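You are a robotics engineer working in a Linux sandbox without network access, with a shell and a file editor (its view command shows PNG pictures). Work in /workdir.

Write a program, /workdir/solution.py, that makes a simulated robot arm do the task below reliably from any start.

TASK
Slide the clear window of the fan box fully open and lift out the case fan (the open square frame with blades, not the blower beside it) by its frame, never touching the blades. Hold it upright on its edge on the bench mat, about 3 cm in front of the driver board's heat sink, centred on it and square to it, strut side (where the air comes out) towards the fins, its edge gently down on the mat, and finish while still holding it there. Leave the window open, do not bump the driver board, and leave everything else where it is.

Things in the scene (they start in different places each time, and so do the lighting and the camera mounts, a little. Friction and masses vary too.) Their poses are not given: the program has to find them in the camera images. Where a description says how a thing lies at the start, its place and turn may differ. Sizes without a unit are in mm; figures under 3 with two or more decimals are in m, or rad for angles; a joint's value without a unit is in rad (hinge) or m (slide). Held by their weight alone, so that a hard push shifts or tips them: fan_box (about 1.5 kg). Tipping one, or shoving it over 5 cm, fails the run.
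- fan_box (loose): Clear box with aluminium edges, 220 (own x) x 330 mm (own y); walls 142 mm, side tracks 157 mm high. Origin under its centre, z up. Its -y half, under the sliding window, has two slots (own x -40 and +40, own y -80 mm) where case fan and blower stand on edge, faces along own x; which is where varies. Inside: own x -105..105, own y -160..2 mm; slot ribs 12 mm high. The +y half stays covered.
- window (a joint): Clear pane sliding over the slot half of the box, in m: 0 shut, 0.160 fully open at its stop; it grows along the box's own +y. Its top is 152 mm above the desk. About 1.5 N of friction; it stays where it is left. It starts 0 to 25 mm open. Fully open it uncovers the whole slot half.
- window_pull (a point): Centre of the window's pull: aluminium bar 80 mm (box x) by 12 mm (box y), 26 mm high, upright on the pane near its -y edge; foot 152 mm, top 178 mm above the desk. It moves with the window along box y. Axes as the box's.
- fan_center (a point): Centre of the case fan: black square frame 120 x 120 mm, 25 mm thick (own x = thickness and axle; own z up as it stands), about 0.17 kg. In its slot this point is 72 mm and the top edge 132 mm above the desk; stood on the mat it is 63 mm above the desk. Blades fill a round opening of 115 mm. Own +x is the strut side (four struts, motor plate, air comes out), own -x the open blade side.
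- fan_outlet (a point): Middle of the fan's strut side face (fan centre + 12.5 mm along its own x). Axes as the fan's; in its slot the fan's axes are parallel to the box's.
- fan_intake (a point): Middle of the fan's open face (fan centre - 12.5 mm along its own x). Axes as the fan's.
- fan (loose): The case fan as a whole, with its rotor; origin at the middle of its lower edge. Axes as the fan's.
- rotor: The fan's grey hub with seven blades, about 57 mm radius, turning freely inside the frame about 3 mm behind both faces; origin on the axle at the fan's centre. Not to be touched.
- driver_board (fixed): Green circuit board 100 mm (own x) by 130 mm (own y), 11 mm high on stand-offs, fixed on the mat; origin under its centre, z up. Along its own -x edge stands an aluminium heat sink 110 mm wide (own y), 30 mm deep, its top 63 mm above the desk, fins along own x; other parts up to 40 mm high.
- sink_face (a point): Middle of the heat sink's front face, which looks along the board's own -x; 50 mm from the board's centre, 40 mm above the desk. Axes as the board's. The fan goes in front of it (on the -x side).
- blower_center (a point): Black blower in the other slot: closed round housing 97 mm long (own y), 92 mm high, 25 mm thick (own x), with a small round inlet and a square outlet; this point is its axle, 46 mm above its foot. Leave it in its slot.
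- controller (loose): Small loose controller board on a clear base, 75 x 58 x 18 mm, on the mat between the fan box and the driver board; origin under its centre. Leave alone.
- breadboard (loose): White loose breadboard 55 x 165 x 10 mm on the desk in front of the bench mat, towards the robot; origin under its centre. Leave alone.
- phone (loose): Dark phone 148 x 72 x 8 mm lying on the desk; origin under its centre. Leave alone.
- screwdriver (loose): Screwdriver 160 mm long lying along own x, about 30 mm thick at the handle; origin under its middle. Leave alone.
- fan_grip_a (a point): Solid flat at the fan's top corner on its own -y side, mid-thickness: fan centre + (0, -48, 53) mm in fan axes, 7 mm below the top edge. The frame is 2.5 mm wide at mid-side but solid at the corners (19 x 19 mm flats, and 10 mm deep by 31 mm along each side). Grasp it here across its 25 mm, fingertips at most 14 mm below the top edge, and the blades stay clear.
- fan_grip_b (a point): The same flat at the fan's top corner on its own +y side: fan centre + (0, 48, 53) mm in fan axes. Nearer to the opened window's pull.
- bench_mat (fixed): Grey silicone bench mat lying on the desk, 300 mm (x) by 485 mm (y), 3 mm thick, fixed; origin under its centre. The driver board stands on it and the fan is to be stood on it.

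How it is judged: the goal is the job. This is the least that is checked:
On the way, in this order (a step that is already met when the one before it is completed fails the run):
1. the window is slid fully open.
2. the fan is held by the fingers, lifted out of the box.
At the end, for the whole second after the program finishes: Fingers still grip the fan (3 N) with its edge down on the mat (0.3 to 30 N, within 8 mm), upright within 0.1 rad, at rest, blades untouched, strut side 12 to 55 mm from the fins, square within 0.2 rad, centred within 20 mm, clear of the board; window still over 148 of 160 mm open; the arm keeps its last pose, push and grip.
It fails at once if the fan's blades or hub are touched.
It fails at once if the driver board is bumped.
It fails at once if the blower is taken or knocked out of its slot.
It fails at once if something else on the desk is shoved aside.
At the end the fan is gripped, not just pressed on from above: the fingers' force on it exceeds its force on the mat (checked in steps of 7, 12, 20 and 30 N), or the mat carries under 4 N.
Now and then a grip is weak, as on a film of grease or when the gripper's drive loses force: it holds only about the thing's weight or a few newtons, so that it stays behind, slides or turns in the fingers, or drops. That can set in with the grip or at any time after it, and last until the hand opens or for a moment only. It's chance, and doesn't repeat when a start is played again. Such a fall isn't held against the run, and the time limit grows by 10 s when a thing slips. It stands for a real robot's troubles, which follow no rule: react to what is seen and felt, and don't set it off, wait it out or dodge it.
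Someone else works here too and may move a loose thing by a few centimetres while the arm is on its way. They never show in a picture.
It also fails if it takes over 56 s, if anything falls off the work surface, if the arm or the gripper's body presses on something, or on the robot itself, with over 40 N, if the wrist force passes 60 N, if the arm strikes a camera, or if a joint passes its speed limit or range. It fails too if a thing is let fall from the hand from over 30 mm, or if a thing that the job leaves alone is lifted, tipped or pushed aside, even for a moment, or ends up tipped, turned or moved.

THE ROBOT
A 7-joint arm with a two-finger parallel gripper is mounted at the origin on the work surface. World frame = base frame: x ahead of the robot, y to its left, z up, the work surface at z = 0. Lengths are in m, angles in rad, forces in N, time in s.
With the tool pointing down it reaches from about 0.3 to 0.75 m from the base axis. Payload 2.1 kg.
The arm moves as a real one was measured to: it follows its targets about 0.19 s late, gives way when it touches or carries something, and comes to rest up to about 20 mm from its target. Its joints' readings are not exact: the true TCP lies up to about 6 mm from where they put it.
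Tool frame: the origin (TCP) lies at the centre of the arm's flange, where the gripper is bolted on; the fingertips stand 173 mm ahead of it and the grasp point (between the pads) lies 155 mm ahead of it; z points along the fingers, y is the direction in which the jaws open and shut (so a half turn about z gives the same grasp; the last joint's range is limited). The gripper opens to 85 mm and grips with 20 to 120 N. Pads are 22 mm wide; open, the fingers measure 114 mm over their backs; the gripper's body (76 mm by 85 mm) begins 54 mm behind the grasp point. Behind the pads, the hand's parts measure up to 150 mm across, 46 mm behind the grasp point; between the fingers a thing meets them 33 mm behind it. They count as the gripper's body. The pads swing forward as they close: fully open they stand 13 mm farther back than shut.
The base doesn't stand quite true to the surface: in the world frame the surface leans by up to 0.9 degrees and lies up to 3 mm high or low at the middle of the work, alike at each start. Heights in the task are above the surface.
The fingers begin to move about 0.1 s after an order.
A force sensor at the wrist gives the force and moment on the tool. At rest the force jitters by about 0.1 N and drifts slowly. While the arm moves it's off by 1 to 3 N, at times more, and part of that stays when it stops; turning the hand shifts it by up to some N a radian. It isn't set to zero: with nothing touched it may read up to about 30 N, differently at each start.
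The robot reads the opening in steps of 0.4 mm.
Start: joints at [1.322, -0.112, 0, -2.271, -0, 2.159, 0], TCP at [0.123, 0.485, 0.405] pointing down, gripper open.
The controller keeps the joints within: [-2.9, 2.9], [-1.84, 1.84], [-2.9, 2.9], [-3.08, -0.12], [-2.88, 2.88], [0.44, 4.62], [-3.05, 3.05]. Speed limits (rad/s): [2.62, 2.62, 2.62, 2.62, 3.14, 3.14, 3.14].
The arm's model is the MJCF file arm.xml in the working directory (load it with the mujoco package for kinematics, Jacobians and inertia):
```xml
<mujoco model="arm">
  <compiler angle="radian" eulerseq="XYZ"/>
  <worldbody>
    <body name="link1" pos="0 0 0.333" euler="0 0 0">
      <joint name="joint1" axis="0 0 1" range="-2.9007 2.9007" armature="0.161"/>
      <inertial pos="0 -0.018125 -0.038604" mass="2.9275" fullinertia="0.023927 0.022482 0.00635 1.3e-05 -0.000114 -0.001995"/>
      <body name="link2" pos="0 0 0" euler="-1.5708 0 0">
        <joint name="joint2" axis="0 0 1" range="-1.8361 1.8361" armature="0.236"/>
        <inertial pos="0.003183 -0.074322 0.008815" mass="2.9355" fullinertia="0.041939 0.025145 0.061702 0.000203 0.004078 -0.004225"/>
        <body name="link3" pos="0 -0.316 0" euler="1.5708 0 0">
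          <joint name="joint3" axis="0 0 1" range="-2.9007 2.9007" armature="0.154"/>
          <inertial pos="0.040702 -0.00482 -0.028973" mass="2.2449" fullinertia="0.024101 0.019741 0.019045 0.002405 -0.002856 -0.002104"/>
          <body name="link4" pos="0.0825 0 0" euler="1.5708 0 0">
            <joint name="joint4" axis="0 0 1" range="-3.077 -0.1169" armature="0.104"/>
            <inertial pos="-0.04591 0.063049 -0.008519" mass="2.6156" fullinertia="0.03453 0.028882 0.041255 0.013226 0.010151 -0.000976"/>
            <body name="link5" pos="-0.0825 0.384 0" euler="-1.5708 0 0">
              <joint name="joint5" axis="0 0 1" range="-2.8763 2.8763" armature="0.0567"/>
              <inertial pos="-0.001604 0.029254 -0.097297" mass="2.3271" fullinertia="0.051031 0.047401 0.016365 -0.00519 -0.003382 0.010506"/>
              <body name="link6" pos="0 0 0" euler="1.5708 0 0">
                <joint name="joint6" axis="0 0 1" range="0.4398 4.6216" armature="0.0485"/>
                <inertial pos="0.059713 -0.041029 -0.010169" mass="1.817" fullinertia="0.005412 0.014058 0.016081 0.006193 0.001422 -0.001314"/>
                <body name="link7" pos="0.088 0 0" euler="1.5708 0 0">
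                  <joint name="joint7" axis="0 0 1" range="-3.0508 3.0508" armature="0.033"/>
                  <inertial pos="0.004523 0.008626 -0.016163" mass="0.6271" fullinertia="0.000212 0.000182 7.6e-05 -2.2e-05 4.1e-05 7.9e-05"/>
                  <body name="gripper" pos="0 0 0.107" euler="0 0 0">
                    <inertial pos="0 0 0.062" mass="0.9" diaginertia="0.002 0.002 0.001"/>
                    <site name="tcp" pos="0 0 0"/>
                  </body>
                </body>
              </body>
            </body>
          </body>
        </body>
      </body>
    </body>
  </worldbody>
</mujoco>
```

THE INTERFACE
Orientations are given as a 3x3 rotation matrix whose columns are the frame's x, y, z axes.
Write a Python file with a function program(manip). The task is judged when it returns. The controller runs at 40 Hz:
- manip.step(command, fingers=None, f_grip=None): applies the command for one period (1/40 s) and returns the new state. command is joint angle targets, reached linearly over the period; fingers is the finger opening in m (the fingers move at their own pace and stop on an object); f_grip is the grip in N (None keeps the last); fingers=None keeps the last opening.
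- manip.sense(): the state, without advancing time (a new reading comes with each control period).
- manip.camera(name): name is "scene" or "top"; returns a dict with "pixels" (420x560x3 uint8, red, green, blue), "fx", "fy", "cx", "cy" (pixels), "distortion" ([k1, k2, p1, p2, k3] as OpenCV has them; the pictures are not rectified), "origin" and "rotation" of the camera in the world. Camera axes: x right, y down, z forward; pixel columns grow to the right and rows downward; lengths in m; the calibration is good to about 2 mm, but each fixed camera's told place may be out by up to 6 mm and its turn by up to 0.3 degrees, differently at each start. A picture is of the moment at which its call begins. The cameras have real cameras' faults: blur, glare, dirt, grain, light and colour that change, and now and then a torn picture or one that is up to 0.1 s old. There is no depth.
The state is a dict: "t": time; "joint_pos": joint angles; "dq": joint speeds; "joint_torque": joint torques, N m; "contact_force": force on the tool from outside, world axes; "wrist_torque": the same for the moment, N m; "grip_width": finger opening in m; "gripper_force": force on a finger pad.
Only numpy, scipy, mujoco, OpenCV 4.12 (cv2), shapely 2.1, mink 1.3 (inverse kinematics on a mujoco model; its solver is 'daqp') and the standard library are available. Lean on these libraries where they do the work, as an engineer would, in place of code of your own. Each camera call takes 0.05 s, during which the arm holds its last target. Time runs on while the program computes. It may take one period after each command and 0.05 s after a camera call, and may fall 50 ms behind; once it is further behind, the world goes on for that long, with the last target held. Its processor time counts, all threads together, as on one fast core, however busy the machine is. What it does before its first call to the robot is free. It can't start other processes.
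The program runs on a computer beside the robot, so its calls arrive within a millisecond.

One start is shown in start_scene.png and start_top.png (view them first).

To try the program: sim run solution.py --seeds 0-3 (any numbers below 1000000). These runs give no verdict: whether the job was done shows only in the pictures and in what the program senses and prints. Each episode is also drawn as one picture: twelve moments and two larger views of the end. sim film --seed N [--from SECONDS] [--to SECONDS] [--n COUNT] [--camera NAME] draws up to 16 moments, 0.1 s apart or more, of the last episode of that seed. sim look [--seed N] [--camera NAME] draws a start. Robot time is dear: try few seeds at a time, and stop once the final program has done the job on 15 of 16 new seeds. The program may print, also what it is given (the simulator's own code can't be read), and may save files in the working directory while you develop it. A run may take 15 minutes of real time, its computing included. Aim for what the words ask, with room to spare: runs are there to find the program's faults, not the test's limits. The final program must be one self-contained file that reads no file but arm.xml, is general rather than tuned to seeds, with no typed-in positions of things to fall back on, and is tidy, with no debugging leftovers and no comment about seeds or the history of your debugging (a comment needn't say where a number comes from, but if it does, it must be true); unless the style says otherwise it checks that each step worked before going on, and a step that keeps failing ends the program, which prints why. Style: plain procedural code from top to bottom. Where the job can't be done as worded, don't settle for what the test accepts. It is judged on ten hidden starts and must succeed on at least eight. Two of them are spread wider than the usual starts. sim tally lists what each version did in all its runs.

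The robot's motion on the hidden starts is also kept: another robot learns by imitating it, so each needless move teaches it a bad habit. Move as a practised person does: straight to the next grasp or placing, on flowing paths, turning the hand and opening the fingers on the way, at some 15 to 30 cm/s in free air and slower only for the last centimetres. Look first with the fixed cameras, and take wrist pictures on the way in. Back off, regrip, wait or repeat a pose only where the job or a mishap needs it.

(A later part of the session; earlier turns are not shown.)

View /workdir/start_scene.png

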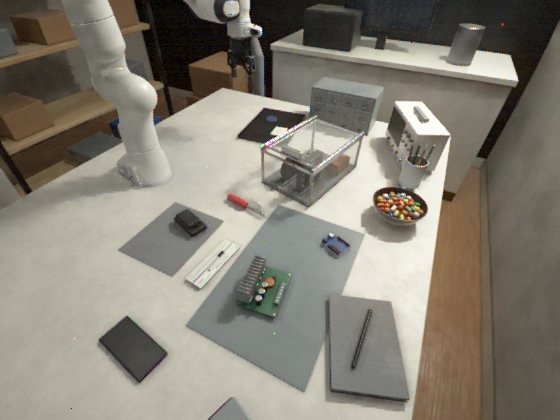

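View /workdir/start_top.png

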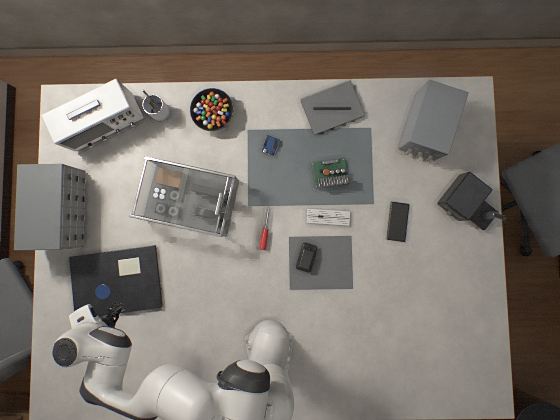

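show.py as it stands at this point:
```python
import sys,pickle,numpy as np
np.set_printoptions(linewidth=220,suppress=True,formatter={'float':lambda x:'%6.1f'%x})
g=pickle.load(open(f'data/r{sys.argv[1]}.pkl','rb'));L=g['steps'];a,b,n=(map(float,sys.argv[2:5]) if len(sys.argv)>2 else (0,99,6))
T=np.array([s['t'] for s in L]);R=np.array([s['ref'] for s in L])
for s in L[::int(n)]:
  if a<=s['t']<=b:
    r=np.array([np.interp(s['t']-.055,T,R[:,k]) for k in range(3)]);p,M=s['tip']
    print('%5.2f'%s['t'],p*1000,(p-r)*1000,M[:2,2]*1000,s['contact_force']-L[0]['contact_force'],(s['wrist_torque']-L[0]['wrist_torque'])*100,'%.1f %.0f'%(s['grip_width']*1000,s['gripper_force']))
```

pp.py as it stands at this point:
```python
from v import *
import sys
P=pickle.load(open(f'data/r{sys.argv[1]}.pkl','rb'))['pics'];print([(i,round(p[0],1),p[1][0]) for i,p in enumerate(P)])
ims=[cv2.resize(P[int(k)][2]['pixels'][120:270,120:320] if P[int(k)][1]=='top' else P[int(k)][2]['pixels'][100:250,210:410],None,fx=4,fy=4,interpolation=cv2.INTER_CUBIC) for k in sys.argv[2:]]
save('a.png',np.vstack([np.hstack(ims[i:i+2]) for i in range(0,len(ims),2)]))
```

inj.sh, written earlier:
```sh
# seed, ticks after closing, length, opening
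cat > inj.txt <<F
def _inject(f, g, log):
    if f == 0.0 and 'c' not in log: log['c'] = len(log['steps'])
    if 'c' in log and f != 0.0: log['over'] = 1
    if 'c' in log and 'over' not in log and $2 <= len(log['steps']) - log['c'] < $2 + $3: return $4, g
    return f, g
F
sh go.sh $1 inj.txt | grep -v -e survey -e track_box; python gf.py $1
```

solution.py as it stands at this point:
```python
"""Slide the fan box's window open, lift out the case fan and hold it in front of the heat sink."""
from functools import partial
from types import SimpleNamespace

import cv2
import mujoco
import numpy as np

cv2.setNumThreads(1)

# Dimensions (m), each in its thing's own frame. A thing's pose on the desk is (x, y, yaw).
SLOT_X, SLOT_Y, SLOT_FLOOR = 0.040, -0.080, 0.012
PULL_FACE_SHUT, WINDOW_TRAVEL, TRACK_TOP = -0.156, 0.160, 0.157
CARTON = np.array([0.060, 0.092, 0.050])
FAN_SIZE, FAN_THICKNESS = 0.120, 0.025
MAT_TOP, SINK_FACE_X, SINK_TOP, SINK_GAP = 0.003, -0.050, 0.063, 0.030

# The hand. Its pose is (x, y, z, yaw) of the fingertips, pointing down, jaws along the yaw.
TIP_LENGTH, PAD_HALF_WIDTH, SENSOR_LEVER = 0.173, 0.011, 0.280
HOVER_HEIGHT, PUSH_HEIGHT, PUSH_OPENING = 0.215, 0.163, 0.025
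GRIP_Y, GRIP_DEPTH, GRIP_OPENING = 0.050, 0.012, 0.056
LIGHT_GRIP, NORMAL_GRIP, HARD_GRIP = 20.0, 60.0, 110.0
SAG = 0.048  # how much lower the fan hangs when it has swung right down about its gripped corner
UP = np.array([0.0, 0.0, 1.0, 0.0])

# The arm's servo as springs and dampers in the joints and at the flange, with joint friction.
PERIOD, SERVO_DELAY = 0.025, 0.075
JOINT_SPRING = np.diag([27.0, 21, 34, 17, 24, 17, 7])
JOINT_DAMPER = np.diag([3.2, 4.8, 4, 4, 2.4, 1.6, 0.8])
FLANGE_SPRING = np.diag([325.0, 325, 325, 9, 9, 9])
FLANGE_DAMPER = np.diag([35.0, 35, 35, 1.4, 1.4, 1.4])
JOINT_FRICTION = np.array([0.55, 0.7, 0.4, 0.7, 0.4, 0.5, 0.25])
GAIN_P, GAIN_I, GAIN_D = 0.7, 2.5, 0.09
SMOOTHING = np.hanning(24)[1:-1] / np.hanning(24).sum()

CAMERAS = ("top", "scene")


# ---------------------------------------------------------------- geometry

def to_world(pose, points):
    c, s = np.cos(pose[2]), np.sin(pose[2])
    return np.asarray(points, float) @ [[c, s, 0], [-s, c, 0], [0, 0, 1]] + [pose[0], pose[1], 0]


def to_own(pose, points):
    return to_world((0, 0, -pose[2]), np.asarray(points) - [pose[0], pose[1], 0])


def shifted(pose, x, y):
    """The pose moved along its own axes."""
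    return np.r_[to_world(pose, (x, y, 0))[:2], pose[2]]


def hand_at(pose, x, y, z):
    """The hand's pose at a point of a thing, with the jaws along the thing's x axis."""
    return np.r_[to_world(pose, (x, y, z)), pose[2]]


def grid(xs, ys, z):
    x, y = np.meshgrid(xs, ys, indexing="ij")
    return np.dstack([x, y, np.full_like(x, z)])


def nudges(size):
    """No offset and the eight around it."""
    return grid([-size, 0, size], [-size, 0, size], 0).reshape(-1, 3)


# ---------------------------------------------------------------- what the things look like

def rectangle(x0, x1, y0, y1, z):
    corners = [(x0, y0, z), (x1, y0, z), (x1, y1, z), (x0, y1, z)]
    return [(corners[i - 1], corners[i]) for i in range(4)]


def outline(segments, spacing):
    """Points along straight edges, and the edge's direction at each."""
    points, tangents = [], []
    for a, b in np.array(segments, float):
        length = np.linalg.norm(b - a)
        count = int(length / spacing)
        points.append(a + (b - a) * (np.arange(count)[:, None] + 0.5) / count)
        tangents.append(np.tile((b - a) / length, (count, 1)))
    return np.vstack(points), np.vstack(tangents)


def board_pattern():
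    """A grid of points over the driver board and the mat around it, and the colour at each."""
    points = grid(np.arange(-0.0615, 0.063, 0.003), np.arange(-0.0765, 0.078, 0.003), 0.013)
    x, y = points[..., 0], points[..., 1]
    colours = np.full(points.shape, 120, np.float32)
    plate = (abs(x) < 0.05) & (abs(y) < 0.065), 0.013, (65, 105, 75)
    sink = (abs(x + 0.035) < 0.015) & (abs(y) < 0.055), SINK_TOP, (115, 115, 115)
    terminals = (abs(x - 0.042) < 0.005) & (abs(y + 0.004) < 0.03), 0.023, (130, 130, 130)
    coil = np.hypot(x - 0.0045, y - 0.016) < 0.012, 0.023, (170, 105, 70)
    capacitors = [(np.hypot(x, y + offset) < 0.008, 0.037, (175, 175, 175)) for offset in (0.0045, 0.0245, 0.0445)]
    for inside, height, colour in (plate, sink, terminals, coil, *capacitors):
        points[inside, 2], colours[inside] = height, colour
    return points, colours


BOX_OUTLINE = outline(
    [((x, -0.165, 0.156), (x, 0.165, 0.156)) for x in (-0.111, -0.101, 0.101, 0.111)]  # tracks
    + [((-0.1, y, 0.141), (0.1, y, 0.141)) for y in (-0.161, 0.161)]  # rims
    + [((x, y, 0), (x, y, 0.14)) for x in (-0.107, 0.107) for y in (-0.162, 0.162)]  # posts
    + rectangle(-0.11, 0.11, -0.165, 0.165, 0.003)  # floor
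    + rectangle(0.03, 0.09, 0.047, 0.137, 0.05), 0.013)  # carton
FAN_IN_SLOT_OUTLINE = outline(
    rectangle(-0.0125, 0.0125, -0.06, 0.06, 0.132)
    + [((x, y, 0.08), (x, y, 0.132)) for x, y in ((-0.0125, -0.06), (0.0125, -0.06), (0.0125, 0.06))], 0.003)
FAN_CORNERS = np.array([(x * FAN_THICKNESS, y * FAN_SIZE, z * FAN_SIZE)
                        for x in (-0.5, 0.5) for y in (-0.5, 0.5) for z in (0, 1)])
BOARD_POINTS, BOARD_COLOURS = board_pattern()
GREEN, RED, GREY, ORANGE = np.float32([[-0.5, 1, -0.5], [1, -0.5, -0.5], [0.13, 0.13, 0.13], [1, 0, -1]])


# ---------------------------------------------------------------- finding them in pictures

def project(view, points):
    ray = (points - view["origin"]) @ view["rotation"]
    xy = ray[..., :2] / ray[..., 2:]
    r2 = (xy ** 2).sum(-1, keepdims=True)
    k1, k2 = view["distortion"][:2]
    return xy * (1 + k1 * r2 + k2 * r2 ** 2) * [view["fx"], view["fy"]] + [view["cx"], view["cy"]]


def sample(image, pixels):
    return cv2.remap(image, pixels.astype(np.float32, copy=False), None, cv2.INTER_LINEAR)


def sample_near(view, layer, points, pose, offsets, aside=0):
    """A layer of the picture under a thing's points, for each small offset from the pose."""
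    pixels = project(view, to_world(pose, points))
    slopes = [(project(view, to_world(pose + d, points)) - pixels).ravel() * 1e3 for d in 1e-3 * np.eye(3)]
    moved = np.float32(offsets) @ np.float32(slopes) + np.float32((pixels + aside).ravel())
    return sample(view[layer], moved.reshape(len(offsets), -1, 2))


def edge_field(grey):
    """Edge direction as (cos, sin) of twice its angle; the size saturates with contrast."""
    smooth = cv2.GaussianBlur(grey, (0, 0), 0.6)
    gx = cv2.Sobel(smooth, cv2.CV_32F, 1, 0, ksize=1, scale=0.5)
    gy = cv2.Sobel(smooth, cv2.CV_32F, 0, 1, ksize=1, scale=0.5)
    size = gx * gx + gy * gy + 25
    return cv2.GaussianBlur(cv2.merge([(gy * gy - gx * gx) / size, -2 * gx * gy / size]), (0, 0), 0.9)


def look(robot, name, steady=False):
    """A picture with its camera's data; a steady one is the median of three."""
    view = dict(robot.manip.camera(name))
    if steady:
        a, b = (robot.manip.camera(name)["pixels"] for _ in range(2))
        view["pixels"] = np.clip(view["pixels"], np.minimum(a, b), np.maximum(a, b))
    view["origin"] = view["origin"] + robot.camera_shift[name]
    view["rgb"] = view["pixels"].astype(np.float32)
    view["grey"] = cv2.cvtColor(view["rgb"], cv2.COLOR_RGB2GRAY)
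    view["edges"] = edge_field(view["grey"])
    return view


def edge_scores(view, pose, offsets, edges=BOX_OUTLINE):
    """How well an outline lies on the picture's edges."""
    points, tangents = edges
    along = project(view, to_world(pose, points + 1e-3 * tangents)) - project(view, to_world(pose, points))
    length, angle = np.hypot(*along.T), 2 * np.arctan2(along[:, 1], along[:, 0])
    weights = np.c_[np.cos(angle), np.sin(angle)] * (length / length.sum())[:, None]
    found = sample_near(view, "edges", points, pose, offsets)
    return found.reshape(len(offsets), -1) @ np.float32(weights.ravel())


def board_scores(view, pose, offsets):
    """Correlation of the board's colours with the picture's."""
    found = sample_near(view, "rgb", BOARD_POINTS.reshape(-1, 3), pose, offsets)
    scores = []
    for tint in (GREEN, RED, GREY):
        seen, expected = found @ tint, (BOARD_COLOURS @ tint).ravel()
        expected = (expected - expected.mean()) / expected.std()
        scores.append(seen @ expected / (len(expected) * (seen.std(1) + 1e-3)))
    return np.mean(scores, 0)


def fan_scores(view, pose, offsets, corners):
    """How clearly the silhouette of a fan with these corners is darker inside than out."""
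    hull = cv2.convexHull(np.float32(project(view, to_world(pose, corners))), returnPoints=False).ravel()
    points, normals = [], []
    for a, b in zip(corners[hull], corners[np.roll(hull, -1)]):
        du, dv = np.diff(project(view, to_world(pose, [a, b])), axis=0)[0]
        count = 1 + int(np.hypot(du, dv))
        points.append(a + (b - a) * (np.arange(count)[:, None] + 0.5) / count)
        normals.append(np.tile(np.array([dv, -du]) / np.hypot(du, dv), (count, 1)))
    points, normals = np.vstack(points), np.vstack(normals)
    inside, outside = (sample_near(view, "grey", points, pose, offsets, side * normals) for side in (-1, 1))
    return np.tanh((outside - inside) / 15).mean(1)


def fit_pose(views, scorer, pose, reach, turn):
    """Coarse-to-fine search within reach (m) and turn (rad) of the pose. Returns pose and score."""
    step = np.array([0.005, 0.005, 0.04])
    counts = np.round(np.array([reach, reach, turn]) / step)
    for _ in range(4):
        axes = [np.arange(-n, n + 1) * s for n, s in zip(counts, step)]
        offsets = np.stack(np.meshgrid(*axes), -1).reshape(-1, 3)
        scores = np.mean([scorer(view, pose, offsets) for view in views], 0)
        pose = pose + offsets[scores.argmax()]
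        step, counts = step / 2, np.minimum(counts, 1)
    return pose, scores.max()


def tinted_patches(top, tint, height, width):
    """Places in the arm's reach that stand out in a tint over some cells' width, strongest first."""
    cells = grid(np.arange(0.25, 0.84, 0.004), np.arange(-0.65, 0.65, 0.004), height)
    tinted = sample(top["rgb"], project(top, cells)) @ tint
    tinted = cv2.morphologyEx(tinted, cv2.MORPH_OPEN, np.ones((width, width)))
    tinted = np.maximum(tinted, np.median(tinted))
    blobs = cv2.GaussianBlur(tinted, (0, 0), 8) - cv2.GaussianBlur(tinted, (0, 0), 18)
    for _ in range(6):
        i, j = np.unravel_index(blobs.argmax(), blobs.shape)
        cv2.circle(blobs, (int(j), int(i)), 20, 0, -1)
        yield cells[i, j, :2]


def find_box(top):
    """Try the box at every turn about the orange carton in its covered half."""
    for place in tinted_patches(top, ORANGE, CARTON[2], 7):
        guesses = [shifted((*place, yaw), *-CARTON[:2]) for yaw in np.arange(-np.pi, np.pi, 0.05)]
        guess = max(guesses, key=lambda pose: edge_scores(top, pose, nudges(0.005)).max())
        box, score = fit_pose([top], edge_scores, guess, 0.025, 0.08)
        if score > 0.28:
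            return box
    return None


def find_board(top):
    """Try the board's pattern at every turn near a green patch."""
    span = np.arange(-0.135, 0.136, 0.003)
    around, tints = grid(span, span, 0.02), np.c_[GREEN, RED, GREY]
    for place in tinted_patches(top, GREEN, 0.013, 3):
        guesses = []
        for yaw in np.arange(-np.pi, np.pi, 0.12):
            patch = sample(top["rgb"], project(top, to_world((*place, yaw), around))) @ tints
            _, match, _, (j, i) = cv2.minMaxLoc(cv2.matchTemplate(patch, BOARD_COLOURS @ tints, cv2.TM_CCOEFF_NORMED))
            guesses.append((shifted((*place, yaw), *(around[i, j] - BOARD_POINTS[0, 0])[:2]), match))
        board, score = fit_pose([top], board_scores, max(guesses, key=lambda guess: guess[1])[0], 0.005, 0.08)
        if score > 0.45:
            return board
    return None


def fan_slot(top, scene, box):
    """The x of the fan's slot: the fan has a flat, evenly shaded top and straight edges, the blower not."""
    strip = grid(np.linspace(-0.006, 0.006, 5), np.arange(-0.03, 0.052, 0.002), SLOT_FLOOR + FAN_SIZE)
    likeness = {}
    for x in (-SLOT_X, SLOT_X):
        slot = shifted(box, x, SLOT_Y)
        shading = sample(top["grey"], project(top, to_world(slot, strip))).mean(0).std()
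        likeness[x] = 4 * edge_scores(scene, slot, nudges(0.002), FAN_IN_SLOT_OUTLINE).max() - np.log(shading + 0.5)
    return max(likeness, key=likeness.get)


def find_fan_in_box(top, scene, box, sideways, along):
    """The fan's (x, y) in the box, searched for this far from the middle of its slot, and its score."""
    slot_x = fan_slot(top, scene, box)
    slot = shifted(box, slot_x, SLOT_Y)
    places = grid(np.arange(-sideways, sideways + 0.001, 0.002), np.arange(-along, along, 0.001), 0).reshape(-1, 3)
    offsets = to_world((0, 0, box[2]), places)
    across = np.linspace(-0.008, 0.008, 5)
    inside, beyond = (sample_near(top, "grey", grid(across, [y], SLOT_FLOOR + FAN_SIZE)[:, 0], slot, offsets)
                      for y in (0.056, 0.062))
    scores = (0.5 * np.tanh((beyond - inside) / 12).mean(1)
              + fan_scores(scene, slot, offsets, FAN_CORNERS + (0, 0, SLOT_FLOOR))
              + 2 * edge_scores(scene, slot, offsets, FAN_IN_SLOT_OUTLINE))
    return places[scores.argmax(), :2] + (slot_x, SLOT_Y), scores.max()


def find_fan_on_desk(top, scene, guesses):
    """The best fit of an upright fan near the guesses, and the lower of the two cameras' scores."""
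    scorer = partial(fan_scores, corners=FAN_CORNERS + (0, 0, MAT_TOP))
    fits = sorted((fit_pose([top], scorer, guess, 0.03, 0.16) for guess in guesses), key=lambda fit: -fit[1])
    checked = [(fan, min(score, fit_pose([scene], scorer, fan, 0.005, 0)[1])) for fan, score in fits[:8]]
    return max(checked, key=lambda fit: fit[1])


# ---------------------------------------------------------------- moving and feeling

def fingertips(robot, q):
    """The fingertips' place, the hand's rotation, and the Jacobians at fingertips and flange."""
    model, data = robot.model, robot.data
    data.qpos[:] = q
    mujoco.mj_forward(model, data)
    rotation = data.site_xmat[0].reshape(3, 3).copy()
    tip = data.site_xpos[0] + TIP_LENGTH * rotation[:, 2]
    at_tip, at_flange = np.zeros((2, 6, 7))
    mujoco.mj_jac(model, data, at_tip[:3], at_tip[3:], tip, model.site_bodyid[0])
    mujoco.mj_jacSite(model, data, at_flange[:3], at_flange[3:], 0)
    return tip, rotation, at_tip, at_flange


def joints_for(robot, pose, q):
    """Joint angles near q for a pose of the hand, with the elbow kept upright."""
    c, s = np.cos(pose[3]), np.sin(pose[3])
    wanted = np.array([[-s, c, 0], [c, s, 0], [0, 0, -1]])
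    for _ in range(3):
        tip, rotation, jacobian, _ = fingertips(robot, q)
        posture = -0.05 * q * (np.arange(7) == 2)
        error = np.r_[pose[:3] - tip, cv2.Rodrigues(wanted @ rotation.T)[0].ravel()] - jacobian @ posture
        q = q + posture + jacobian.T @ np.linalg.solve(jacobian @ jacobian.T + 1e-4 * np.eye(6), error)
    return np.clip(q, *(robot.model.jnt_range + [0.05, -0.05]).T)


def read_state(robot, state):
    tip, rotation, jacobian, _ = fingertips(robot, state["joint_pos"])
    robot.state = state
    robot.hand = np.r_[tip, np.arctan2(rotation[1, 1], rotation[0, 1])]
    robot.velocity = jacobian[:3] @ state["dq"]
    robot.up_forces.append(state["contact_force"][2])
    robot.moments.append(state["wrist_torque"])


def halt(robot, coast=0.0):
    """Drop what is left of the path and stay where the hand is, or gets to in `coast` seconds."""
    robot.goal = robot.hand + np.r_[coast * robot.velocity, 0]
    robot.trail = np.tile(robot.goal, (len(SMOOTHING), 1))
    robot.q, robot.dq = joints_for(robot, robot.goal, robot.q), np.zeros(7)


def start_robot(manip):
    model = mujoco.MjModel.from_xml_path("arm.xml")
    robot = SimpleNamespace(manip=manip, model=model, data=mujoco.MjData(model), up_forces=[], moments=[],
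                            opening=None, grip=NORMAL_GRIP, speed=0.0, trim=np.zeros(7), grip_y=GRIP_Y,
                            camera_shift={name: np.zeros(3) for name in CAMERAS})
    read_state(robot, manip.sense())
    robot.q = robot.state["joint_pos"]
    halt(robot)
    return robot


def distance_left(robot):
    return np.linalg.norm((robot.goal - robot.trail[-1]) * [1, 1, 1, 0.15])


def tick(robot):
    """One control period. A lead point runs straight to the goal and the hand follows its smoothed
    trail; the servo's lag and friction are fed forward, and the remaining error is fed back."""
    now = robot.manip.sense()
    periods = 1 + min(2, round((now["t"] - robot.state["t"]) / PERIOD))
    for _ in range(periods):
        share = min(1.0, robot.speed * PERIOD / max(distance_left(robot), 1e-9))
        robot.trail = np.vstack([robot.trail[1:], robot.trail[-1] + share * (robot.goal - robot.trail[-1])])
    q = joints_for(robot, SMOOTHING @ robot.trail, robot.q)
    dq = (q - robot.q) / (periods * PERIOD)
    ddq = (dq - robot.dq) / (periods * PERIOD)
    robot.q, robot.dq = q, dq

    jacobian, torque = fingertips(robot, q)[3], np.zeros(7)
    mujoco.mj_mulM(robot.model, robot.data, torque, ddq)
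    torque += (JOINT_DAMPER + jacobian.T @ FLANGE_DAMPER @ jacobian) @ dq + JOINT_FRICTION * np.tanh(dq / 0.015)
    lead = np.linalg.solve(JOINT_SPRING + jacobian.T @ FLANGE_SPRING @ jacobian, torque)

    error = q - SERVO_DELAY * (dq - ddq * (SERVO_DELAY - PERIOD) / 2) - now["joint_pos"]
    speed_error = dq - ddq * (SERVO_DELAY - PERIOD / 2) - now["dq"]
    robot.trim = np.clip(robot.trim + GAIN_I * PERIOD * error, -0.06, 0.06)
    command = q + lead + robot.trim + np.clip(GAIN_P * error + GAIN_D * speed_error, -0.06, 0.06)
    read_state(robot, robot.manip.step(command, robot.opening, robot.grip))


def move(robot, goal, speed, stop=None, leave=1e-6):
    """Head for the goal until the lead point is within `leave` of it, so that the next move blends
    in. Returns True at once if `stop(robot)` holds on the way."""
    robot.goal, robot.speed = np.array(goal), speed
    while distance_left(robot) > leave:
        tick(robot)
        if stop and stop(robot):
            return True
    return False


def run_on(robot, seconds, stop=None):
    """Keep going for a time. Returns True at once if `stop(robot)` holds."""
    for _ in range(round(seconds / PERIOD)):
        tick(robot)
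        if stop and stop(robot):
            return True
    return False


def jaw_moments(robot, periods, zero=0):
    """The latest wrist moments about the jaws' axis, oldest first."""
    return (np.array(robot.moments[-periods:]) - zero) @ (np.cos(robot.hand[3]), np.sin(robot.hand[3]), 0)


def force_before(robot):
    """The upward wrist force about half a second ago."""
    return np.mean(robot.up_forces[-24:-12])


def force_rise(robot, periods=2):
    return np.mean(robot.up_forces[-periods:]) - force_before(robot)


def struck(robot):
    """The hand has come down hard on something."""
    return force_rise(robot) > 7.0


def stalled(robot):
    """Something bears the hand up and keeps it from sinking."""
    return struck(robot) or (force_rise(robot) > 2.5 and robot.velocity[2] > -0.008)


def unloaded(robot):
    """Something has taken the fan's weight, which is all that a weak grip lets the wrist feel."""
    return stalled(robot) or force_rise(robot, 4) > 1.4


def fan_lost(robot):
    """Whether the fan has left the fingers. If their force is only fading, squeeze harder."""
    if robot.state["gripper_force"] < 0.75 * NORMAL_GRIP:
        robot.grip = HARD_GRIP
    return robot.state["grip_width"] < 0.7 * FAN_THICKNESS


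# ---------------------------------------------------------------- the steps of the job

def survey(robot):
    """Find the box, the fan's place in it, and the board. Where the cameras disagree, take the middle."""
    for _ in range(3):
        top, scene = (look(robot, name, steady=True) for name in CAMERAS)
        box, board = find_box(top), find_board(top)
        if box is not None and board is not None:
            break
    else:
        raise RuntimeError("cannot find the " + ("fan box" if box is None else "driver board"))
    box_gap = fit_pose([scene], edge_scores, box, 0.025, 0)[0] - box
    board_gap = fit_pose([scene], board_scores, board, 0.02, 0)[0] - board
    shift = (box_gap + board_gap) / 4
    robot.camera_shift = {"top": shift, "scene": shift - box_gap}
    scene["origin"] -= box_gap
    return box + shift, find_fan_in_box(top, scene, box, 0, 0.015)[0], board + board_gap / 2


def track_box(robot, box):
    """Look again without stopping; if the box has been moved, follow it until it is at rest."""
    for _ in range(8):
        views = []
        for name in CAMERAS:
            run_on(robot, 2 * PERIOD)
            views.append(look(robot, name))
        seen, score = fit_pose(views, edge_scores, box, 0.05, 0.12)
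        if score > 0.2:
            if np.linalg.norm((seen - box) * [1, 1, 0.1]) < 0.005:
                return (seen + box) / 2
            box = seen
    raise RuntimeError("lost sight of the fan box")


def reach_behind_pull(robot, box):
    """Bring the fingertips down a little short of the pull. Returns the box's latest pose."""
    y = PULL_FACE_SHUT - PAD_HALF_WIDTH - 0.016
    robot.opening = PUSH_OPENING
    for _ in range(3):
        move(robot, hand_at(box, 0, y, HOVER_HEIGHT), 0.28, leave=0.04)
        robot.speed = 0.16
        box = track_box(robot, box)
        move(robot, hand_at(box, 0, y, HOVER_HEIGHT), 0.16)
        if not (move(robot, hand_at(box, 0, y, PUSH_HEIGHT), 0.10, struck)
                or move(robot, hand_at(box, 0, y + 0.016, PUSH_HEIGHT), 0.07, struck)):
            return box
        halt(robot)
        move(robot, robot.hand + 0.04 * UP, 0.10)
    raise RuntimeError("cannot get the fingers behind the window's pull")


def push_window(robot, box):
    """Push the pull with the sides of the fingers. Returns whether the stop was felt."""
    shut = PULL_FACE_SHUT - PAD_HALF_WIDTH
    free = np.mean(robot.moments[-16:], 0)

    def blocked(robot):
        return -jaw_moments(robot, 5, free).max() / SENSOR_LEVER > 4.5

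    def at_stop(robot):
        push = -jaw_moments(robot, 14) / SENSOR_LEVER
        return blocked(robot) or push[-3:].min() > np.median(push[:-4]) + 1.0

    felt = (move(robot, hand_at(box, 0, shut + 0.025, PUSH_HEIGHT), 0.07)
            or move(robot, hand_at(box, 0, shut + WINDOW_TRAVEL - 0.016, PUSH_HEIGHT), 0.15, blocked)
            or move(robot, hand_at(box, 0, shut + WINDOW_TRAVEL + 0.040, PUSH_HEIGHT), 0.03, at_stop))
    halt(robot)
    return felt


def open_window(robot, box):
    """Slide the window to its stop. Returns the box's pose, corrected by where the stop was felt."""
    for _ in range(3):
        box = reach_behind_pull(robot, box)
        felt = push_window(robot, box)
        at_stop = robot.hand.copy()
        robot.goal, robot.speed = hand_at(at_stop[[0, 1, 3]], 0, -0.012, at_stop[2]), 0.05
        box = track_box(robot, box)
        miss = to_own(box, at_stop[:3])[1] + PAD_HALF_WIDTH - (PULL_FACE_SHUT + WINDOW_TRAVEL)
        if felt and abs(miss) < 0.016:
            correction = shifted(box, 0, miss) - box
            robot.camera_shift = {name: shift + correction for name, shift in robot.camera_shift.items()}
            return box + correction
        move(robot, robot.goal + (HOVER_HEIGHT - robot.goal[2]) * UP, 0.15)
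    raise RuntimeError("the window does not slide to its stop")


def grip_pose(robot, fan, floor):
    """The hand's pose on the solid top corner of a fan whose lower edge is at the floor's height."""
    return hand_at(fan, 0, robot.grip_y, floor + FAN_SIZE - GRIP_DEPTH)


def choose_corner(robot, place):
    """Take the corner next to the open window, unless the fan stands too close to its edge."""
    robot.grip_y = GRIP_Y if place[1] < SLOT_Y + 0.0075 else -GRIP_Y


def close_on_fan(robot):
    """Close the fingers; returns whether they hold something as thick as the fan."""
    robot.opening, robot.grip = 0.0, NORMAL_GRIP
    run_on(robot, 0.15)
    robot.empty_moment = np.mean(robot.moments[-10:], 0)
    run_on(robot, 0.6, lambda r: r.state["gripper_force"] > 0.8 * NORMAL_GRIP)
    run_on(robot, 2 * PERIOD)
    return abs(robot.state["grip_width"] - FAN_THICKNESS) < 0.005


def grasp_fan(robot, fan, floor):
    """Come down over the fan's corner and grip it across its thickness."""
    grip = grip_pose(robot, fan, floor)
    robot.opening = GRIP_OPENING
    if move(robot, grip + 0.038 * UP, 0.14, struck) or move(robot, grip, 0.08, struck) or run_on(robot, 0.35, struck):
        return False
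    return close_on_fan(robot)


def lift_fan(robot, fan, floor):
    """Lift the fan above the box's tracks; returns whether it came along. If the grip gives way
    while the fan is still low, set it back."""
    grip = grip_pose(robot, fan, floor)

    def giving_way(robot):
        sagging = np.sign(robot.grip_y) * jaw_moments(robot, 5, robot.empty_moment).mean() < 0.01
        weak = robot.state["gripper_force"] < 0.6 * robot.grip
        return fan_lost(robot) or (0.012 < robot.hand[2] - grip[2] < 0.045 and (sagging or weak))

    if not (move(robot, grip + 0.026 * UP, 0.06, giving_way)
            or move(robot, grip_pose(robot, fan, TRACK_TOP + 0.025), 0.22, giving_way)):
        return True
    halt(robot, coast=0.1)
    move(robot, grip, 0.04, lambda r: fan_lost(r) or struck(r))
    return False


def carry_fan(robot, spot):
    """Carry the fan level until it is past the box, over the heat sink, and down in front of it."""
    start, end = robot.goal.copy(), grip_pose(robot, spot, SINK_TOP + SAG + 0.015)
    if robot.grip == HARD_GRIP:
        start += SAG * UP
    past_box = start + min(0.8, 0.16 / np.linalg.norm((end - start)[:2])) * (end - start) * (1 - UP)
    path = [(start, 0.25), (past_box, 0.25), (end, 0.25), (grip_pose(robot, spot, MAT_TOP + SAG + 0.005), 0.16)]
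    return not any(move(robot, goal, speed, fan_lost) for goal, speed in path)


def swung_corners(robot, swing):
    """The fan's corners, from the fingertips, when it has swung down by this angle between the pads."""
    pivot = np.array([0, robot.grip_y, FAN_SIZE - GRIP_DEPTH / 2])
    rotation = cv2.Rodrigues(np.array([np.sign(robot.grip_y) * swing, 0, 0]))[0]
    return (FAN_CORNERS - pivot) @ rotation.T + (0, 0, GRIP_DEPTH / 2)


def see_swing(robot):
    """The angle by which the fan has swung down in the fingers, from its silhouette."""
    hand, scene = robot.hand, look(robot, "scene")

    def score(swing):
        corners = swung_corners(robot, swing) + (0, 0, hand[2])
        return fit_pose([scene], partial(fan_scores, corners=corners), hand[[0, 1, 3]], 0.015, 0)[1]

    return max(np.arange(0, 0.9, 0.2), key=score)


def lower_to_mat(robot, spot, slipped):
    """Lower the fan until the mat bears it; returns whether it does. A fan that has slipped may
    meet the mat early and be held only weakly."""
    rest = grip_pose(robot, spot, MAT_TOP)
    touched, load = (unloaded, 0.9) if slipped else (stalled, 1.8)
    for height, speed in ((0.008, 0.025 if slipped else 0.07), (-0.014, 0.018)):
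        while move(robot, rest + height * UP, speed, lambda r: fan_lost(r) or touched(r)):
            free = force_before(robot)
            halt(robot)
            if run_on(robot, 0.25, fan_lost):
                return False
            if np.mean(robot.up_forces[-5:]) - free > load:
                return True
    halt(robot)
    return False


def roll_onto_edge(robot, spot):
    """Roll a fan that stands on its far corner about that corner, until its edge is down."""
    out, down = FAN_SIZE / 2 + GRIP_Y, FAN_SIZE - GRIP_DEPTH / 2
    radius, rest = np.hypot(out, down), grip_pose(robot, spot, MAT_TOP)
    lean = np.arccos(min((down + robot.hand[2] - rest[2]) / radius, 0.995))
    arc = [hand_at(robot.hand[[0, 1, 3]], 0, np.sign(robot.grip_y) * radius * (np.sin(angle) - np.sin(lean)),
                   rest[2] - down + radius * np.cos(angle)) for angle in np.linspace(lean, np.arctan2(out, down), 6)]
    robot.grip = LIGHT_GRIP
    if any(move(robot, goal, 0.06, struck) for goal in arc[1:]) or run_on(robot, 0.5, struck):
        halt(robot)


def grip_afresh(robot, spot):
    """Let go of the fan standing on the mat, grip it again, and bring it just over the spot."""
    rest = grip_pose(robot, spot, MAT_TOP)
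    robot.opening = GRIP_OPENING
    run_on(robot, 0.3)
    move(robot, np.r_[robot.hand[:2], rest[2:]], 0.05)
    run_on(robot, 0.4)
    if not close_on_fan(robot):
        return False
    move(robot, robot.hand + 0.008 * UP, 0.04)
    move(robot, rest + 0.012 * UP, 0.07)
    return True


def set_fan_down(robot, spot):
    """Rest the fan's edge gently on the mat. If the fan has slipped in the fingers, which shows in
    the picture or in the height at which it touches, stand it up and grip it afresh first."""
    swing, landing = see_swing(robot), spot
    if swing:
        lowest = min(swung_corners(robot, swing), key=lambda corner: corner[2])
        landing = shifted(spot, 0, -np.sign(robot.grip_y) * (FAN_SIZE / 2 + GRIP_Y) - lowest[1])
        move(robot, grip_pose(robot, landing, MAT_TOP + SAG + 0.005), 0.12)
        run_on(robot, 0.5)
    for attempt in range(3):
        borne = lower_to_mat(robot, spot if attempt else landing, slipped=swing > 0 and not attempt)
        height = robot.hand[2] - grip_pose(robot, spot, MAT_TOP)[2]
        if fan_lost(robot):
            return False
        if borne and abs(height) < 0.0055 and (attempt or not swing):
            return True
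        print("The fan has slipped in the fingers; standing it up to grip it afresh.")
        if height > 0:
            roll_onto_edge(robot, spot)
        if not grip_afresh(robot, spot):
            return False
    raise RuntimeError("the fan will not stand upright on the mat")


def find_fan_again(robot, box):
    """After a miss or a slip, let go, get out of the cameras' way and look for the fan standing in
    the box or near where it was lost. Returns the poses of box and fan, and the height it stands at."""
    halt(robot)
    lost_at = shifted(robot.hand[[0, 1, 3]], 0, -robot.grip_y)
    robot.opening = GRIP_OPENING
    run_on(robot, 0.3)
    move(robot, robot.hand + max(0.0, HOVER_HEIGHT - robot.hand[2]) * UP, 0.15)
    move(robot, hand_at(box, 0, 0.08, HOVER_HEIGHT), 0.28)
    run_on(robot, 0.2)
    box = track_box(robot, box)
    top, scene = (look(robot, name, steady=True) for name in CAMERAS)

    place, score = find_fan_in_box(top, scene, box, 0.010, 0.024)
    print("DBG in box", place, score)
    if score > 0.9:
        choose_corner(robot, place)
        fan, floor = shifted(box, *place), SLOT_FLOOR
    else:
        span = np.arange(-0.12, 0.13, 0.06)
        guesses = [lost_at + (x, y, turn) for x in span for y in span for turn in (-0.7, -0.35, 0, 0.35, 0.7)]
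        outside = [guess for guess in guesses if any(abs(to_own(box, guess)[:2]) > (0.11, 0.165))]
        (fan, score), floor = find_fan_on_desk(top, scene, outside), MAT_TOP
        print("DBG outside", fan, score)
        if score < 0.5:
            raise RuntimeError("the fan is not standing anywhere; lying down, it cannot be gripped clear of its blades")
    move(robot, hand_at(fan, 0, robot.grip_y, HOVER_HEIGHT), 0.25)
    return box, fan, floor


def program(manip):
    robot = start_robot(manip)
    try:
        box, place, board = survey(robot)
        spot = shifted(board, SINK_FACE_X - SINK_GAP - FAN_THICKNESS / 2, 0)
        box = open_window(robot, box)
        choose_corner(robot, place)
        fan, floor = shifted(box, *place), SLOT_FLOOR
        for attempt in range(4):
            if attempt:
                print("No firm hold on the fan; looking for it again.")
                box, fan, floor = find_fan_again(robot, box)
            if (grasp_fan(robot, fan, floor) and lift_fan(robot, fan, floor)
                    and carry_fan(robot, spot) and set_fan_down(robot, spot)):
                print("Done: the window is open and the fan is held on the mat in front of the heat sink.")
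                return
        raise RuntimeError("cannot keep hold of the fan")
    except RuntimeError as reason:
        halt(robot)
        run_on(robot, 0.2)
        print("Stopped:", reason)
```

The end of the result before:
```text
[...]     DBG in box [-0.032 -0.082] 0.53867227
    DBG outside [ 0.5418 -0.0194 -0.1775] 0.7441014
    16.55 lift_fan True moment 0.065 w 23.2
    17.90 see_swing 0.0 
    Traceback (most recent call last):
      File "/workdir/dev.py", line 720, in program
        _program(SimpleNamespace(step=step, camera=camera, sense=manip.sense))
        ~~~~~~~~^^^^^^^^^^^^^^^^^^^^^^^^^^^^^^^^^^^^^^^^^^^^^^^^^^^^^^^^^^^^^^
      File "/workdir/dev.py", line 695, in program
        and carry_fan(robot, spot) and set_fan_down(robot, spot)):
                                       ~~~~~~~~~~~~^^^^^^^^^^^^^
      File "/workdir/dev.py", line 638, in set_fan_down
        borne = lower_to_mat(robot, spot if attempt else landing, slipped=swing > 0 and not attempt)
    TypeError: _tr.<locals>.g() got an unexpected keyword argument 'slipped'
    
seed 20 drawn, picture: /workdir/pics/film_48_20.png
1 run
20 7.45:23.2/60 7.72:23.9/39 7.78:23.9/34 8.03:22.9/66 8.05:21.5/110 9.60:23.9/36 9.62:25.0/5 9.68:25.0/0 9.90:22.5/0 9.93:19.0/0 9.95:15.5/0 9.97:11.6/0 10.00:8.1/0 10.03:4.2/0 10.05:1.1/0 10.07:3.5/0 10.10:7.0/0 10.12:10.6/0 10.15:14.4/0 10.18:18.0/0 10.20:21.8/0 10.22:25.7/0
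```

```bash
cd /workdir; sed -i 's/def g(robot, \*a):/def g(robot, *a, **k):/; s/r = f(robot, \*a);/r = f(robot, *a, **k);/' wrap.txt; cat > ed.py <<'E'
s=open('solution.py').read()
def rep(a,b):
    global s
    assert s.count(a)==1,a
    s=s.replace(a,b);open('solution.py','w').write(s)
def block(a,b,t):
    global s
    i=s.index(a);j=s.index(b,i) if b else len(s);s=s[:i]+t+s[j:];open('solution.py','w').write(s)
E
python - <<'E'
from ed import *
rep('''    grip = grip_pose(robot, fan, floor)

    def giving''','''    grip = grip_pose(robot, fan, floor)
    clear_of_pane = shifted(fan, 0, -0.018) if robot.grip_y < 0 else fan

    def giving''')
rep('move(robot, grip + 0.026 * UP, 0.06','move(robot, grip_pose(robot, clear_of_pane, floor + 0.026), 0.06')
rep('grip_pose(robot, fan, TRACK_TOP','grip_pose(robot, clear_of_pane, TRACK_TOP')
rep('''hand[[0, 1, 3]], 0.015, 0)[1]
''','''hand[[0, 1, 3]], 0.015, 0)[1]
''')
rep('''    return max(np.arange(0, 0.9, 0.2), key=score)''','''    return max(np.arange(0, 0.9, 0.2), key=lambda swing: score(swing) - 0.06 * (swing > 0))''')
rep('''    robot.opening = GRIP_OPENING
    run_on(robot, 0.3)
    move(robot, robot.hand + max''','''    still_inside = over_box(box, lost_at) and robot.hand[2] < grip_pose(robot, box, TRACK_TOP)[2]
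    robot.opening = GRIP_OPENING
    run_on(robot, 0.3)
    move(robot, robot.hand + max''')
rep('if score > 0.9:','if score > (0.6 if still_inside else 1.1):')
rep('if any(abs(to_own(box, guess)[:2]) > (0.11, 0.165))]','if not over_box(box, guess)]')
rep('def grid(xs','''def over_box(box, pose):
    return all(abs(to_own(box, pose)[:2]) < (0.110, 0.165))


def grid(xs''')
E
sh inj.sh 21 95 12 0.0248
```

```text
seed 21: ran (14.06 s, 0.21 s of it while the program computed)
  peaks (forces smoothed over 0.04 s; joint_speed as a share of its limit): {'wrist_N': 4.63, 'joint_speed': 0.22}
  printed:
     4.98 open_window [ 0.5513  0.3754 -0.4066] miss -4.9
     7.66 lift_fan True moment 0.072 w 23.2
     9.81 see_swing 0.0 
    11.46 lower_to_mat True h 1.0 F 3.7 grip 110
    Done: the window is open and the fan is held on the mat in front of the heat sink.
seed 21 drawn, picture: /workdir/pics/film_49_21.png
1 run
21 6.48:23.2/60 8.63:24.6/20 8.66:24.6/13 8.68:25.0/12 8.93:23.2/61 8.96:21.8/110
```

```bash
cd /workdir; sh inj.sh 21 95 12 0.02498
```

```text
seed 21: ran (13.97 s, 0.22 s of it while the program computed)
  peaks (forces smoothed over 0.04 s; joint_speed as a share of its limit): {'wrist_N': 4.64, 'joint_speed': 0.22}
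  printed:
     4.99 open_window [ 0.5511  0.3755 -0.4091] miss -4.9
     7.67 lift_fan True moment 0.073 w 23.2
     9.82 see_swing 0.0 
    11.37 lower_to_mat True h 3.0 F 3.2 grip 110
    Done: the window is open and the fan is held on the mat in front of the heat sink.
seed 21 drawn, picture: /workdir/pics/film_50_21.png
1 run
21 6.49:23.2/60 8.64:24.6/18 8.67:25.0/10 8.94:23.2/57 8.97:21.8/109
```

```bash
cd /workdir; sh inj.sh 21 85 30 0.02504; python show.py 21 8.3 9.6 3
```

```text
seed 21: ran (14.62 s, 0.42 s of it while the program computed)
  peaks (forces smoothed over 0.04 s; joint_speed as a share of its limit): {'wrist_N': 6.57, 'joint_speed': 0.37}
  printed:
     4.85 open_window [ 0.5513  0.3754 -0.4066] miss -4.9
     7.53 lift_fan True moment 0.074 w 23.2
    No firm hold on the fan; looking for it again.
    DBG in box [-0.038 -0.087] 0.4447984
    DBG outside [ 0.6079 -0.1209 -0.3144] 0.21681072
    Stopped: the fan is not standing anywhere; lying down, it cannot be gripped clear of its blades
seed 21 drawn, picture: /workdir/pics/film_51_21.png
1 run
21 6.35:23.2/60 8.25:24.6/16 8.28:25.0/8 8.35:25.0/4 9.00:22.5/0 9.03:19.0/0 9.05:15.5/0 9.07:11.6/0 9.10:8.1/0 9.12:4.2/0 9.15:1.1/0 9.18:3.5/0 9.20:7.0/0 9.22:10.6/0 9.25:14.4/0 9.28:18.0/0 9.30:21.8/0 9.32:25.3/0 9.35:29.2/0 9.38:33.1/0 9.40:36.6/0 9.43:40.5/0
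 8.32 [ 519.3  245.0  290.6] [  -1.1    0.3    0.7] [  -2.5    3.8] [   0.9   -0.2   -1.1] [   4.9    0.9    0.5] 25.0 5
 8.40 [ 521.9  226.8  290.1] [  -1.1    0.3    0.7] [  -2.3    4.5] [   1.0   -0.3   -0.2] [  -1.9    0.9   -0.1] 25.0 0
 8.47 [ 524.3  208.3  288.9] [  -1.5   -0.5    0.7] [  -4.4    4.3] [  -0.6   -1.1    0.1] [  -4.1    2.2    0.6] 25.0 0
 8.55 [ 527.8  190.8  287.3] [  -0.6   -0.2    1.4] [  -1.5    5.9] [   0.6    0.7    1.0] [  -3.2   -1.1    0.4] 25.0 0
 8.62 [ 530.5  173.6  284.2] [  -0.5    0.4    1.6] [  -0.5    6.6] [   0.7    0.2    0.2] [  -0.2   -0.9    0.6] 25.0 0
 8.70 [ 532.4  155.9  279.8] [  -1.3    0.5    1.0] [  -2.9    6.2] [   0.7    0.3   -1.0] [  -1.1    4.2    0.3] 25.0 0
 8.78 [ 535.5  137.8  275.3] [  -0.9    0.5    0.5] [  -1.5    6.7] [  -0.0    0.6   -1.2] [  -1.1    1.3    1.0] 25.0 0
 8.85 [ 538.6  119.4  271.2] [  -0.5    0.3    0.4] [  -0.8    6.9] [  -0.5    0.0   -0.4] [  -2.2   -0.3   -0.3] 25.0 0
 8.93 [ 540.8  101.1  267.3] [  -1.0    0.1    0.5] [  -2.4    6.5] [   0.2   -0.1    0.5] [  -2.8    1.5    0.1] 25.0 0
 9.00 [ 543.4   83.2  263.8] [  -1.1    0.3    1.0] [  -0.8    6.7] [   0.5   -0.2    0.4] [  -1.7    1.6   -0.1] 22.5 0
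 9.07 [ 546.0   65.3  260.2] [  -1.2    0.4    1.4] [   0.6    6.7] [   0.7   -0.8    0.0] [  -1.4    1.0   -0.3] 11.6 0
 9.15 [ 547.9   48.9  256.4] [   2.7  -22.3   -5.0] [  -1.5    6.1] [   1.8   -7.9   -1.4] [ -85.3    7.0   -2.7] 1.1 0
 9.22 [ 547.8   51.1  256.4] [   2.6  -20.2   -5.0] [  -1.5    6.2] [   0.6   -4.3   -0.9] [ -49.7    3.0   -1.7] 10.6 0
 9.30 [ 546.5   70.3  259.1] [   1.3   -1.0   -2.4] [   3.2    7.2] [   0.5    1.9    1.3] [  17.8    1.2    1.2] 21.8 0
 9.38 [ 545.0   82.9  261.1] [  -0.2   11.7   -0.4] [   7.0    5.3] [  -0.8    5.3    0.5] [  41.5   10.2    1.6] 33.1 0
 9.45 [ 545.3   80.8  261.7] [   0.1    9.5    0.3] [   8.2    2.8] [   0.1    1.2    0.2] [   9.1    4.8    1.2] 44.4 0
 9.53 [ 546.1   74.4  261.6] [   0.8    2.7    0.3] [   7.7    2.6] [   0.9   -1.3    0.4] [ -17.2    1.0   -1.7] 54.9 0
 9.60 [ 546.2   73.3  261.7] [   0.9   -0.6    0.5] [   7.7    2.6] [   0.5   -1.9   -0.0] [ -19.6    2.4   -1.7] 56.0 0
```

```bash
cd /workdir; sim film --seed 21 --from 8.2 --to 9.3 --n 12 --camera scene; python pp.py 21 12 15
```

View /workdir/a.png

```text
picture: /workdir/pics/part_0_21.png
[(0, 0.0, 't'), (1, 0.1, 't'), (2, 0.1, 't'), (3, 0.1, 's'), (4, 0.2, 's'), (5, 0.2, 's'), (6, 1.9, 't'), (7, 1.9, 's'), (8, 4.8, 't'), (9, 4.8, 's'), (10, 11.0, 't'), (11, 11.1, 's'), (12, 11.2, 't'), (13, 11.2, 't'), (14, 11.3, 't'), (15, 11.3, 's'), (16, 11.4, 's'), (17, 11.4, 's'), (18, 13.0, 't'), (19, 13.1, 's'), (20, 13.1, 't'), (21, 13.2, 's'), (22, 13.2, 't'), (23, 13.3, 's')]
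```

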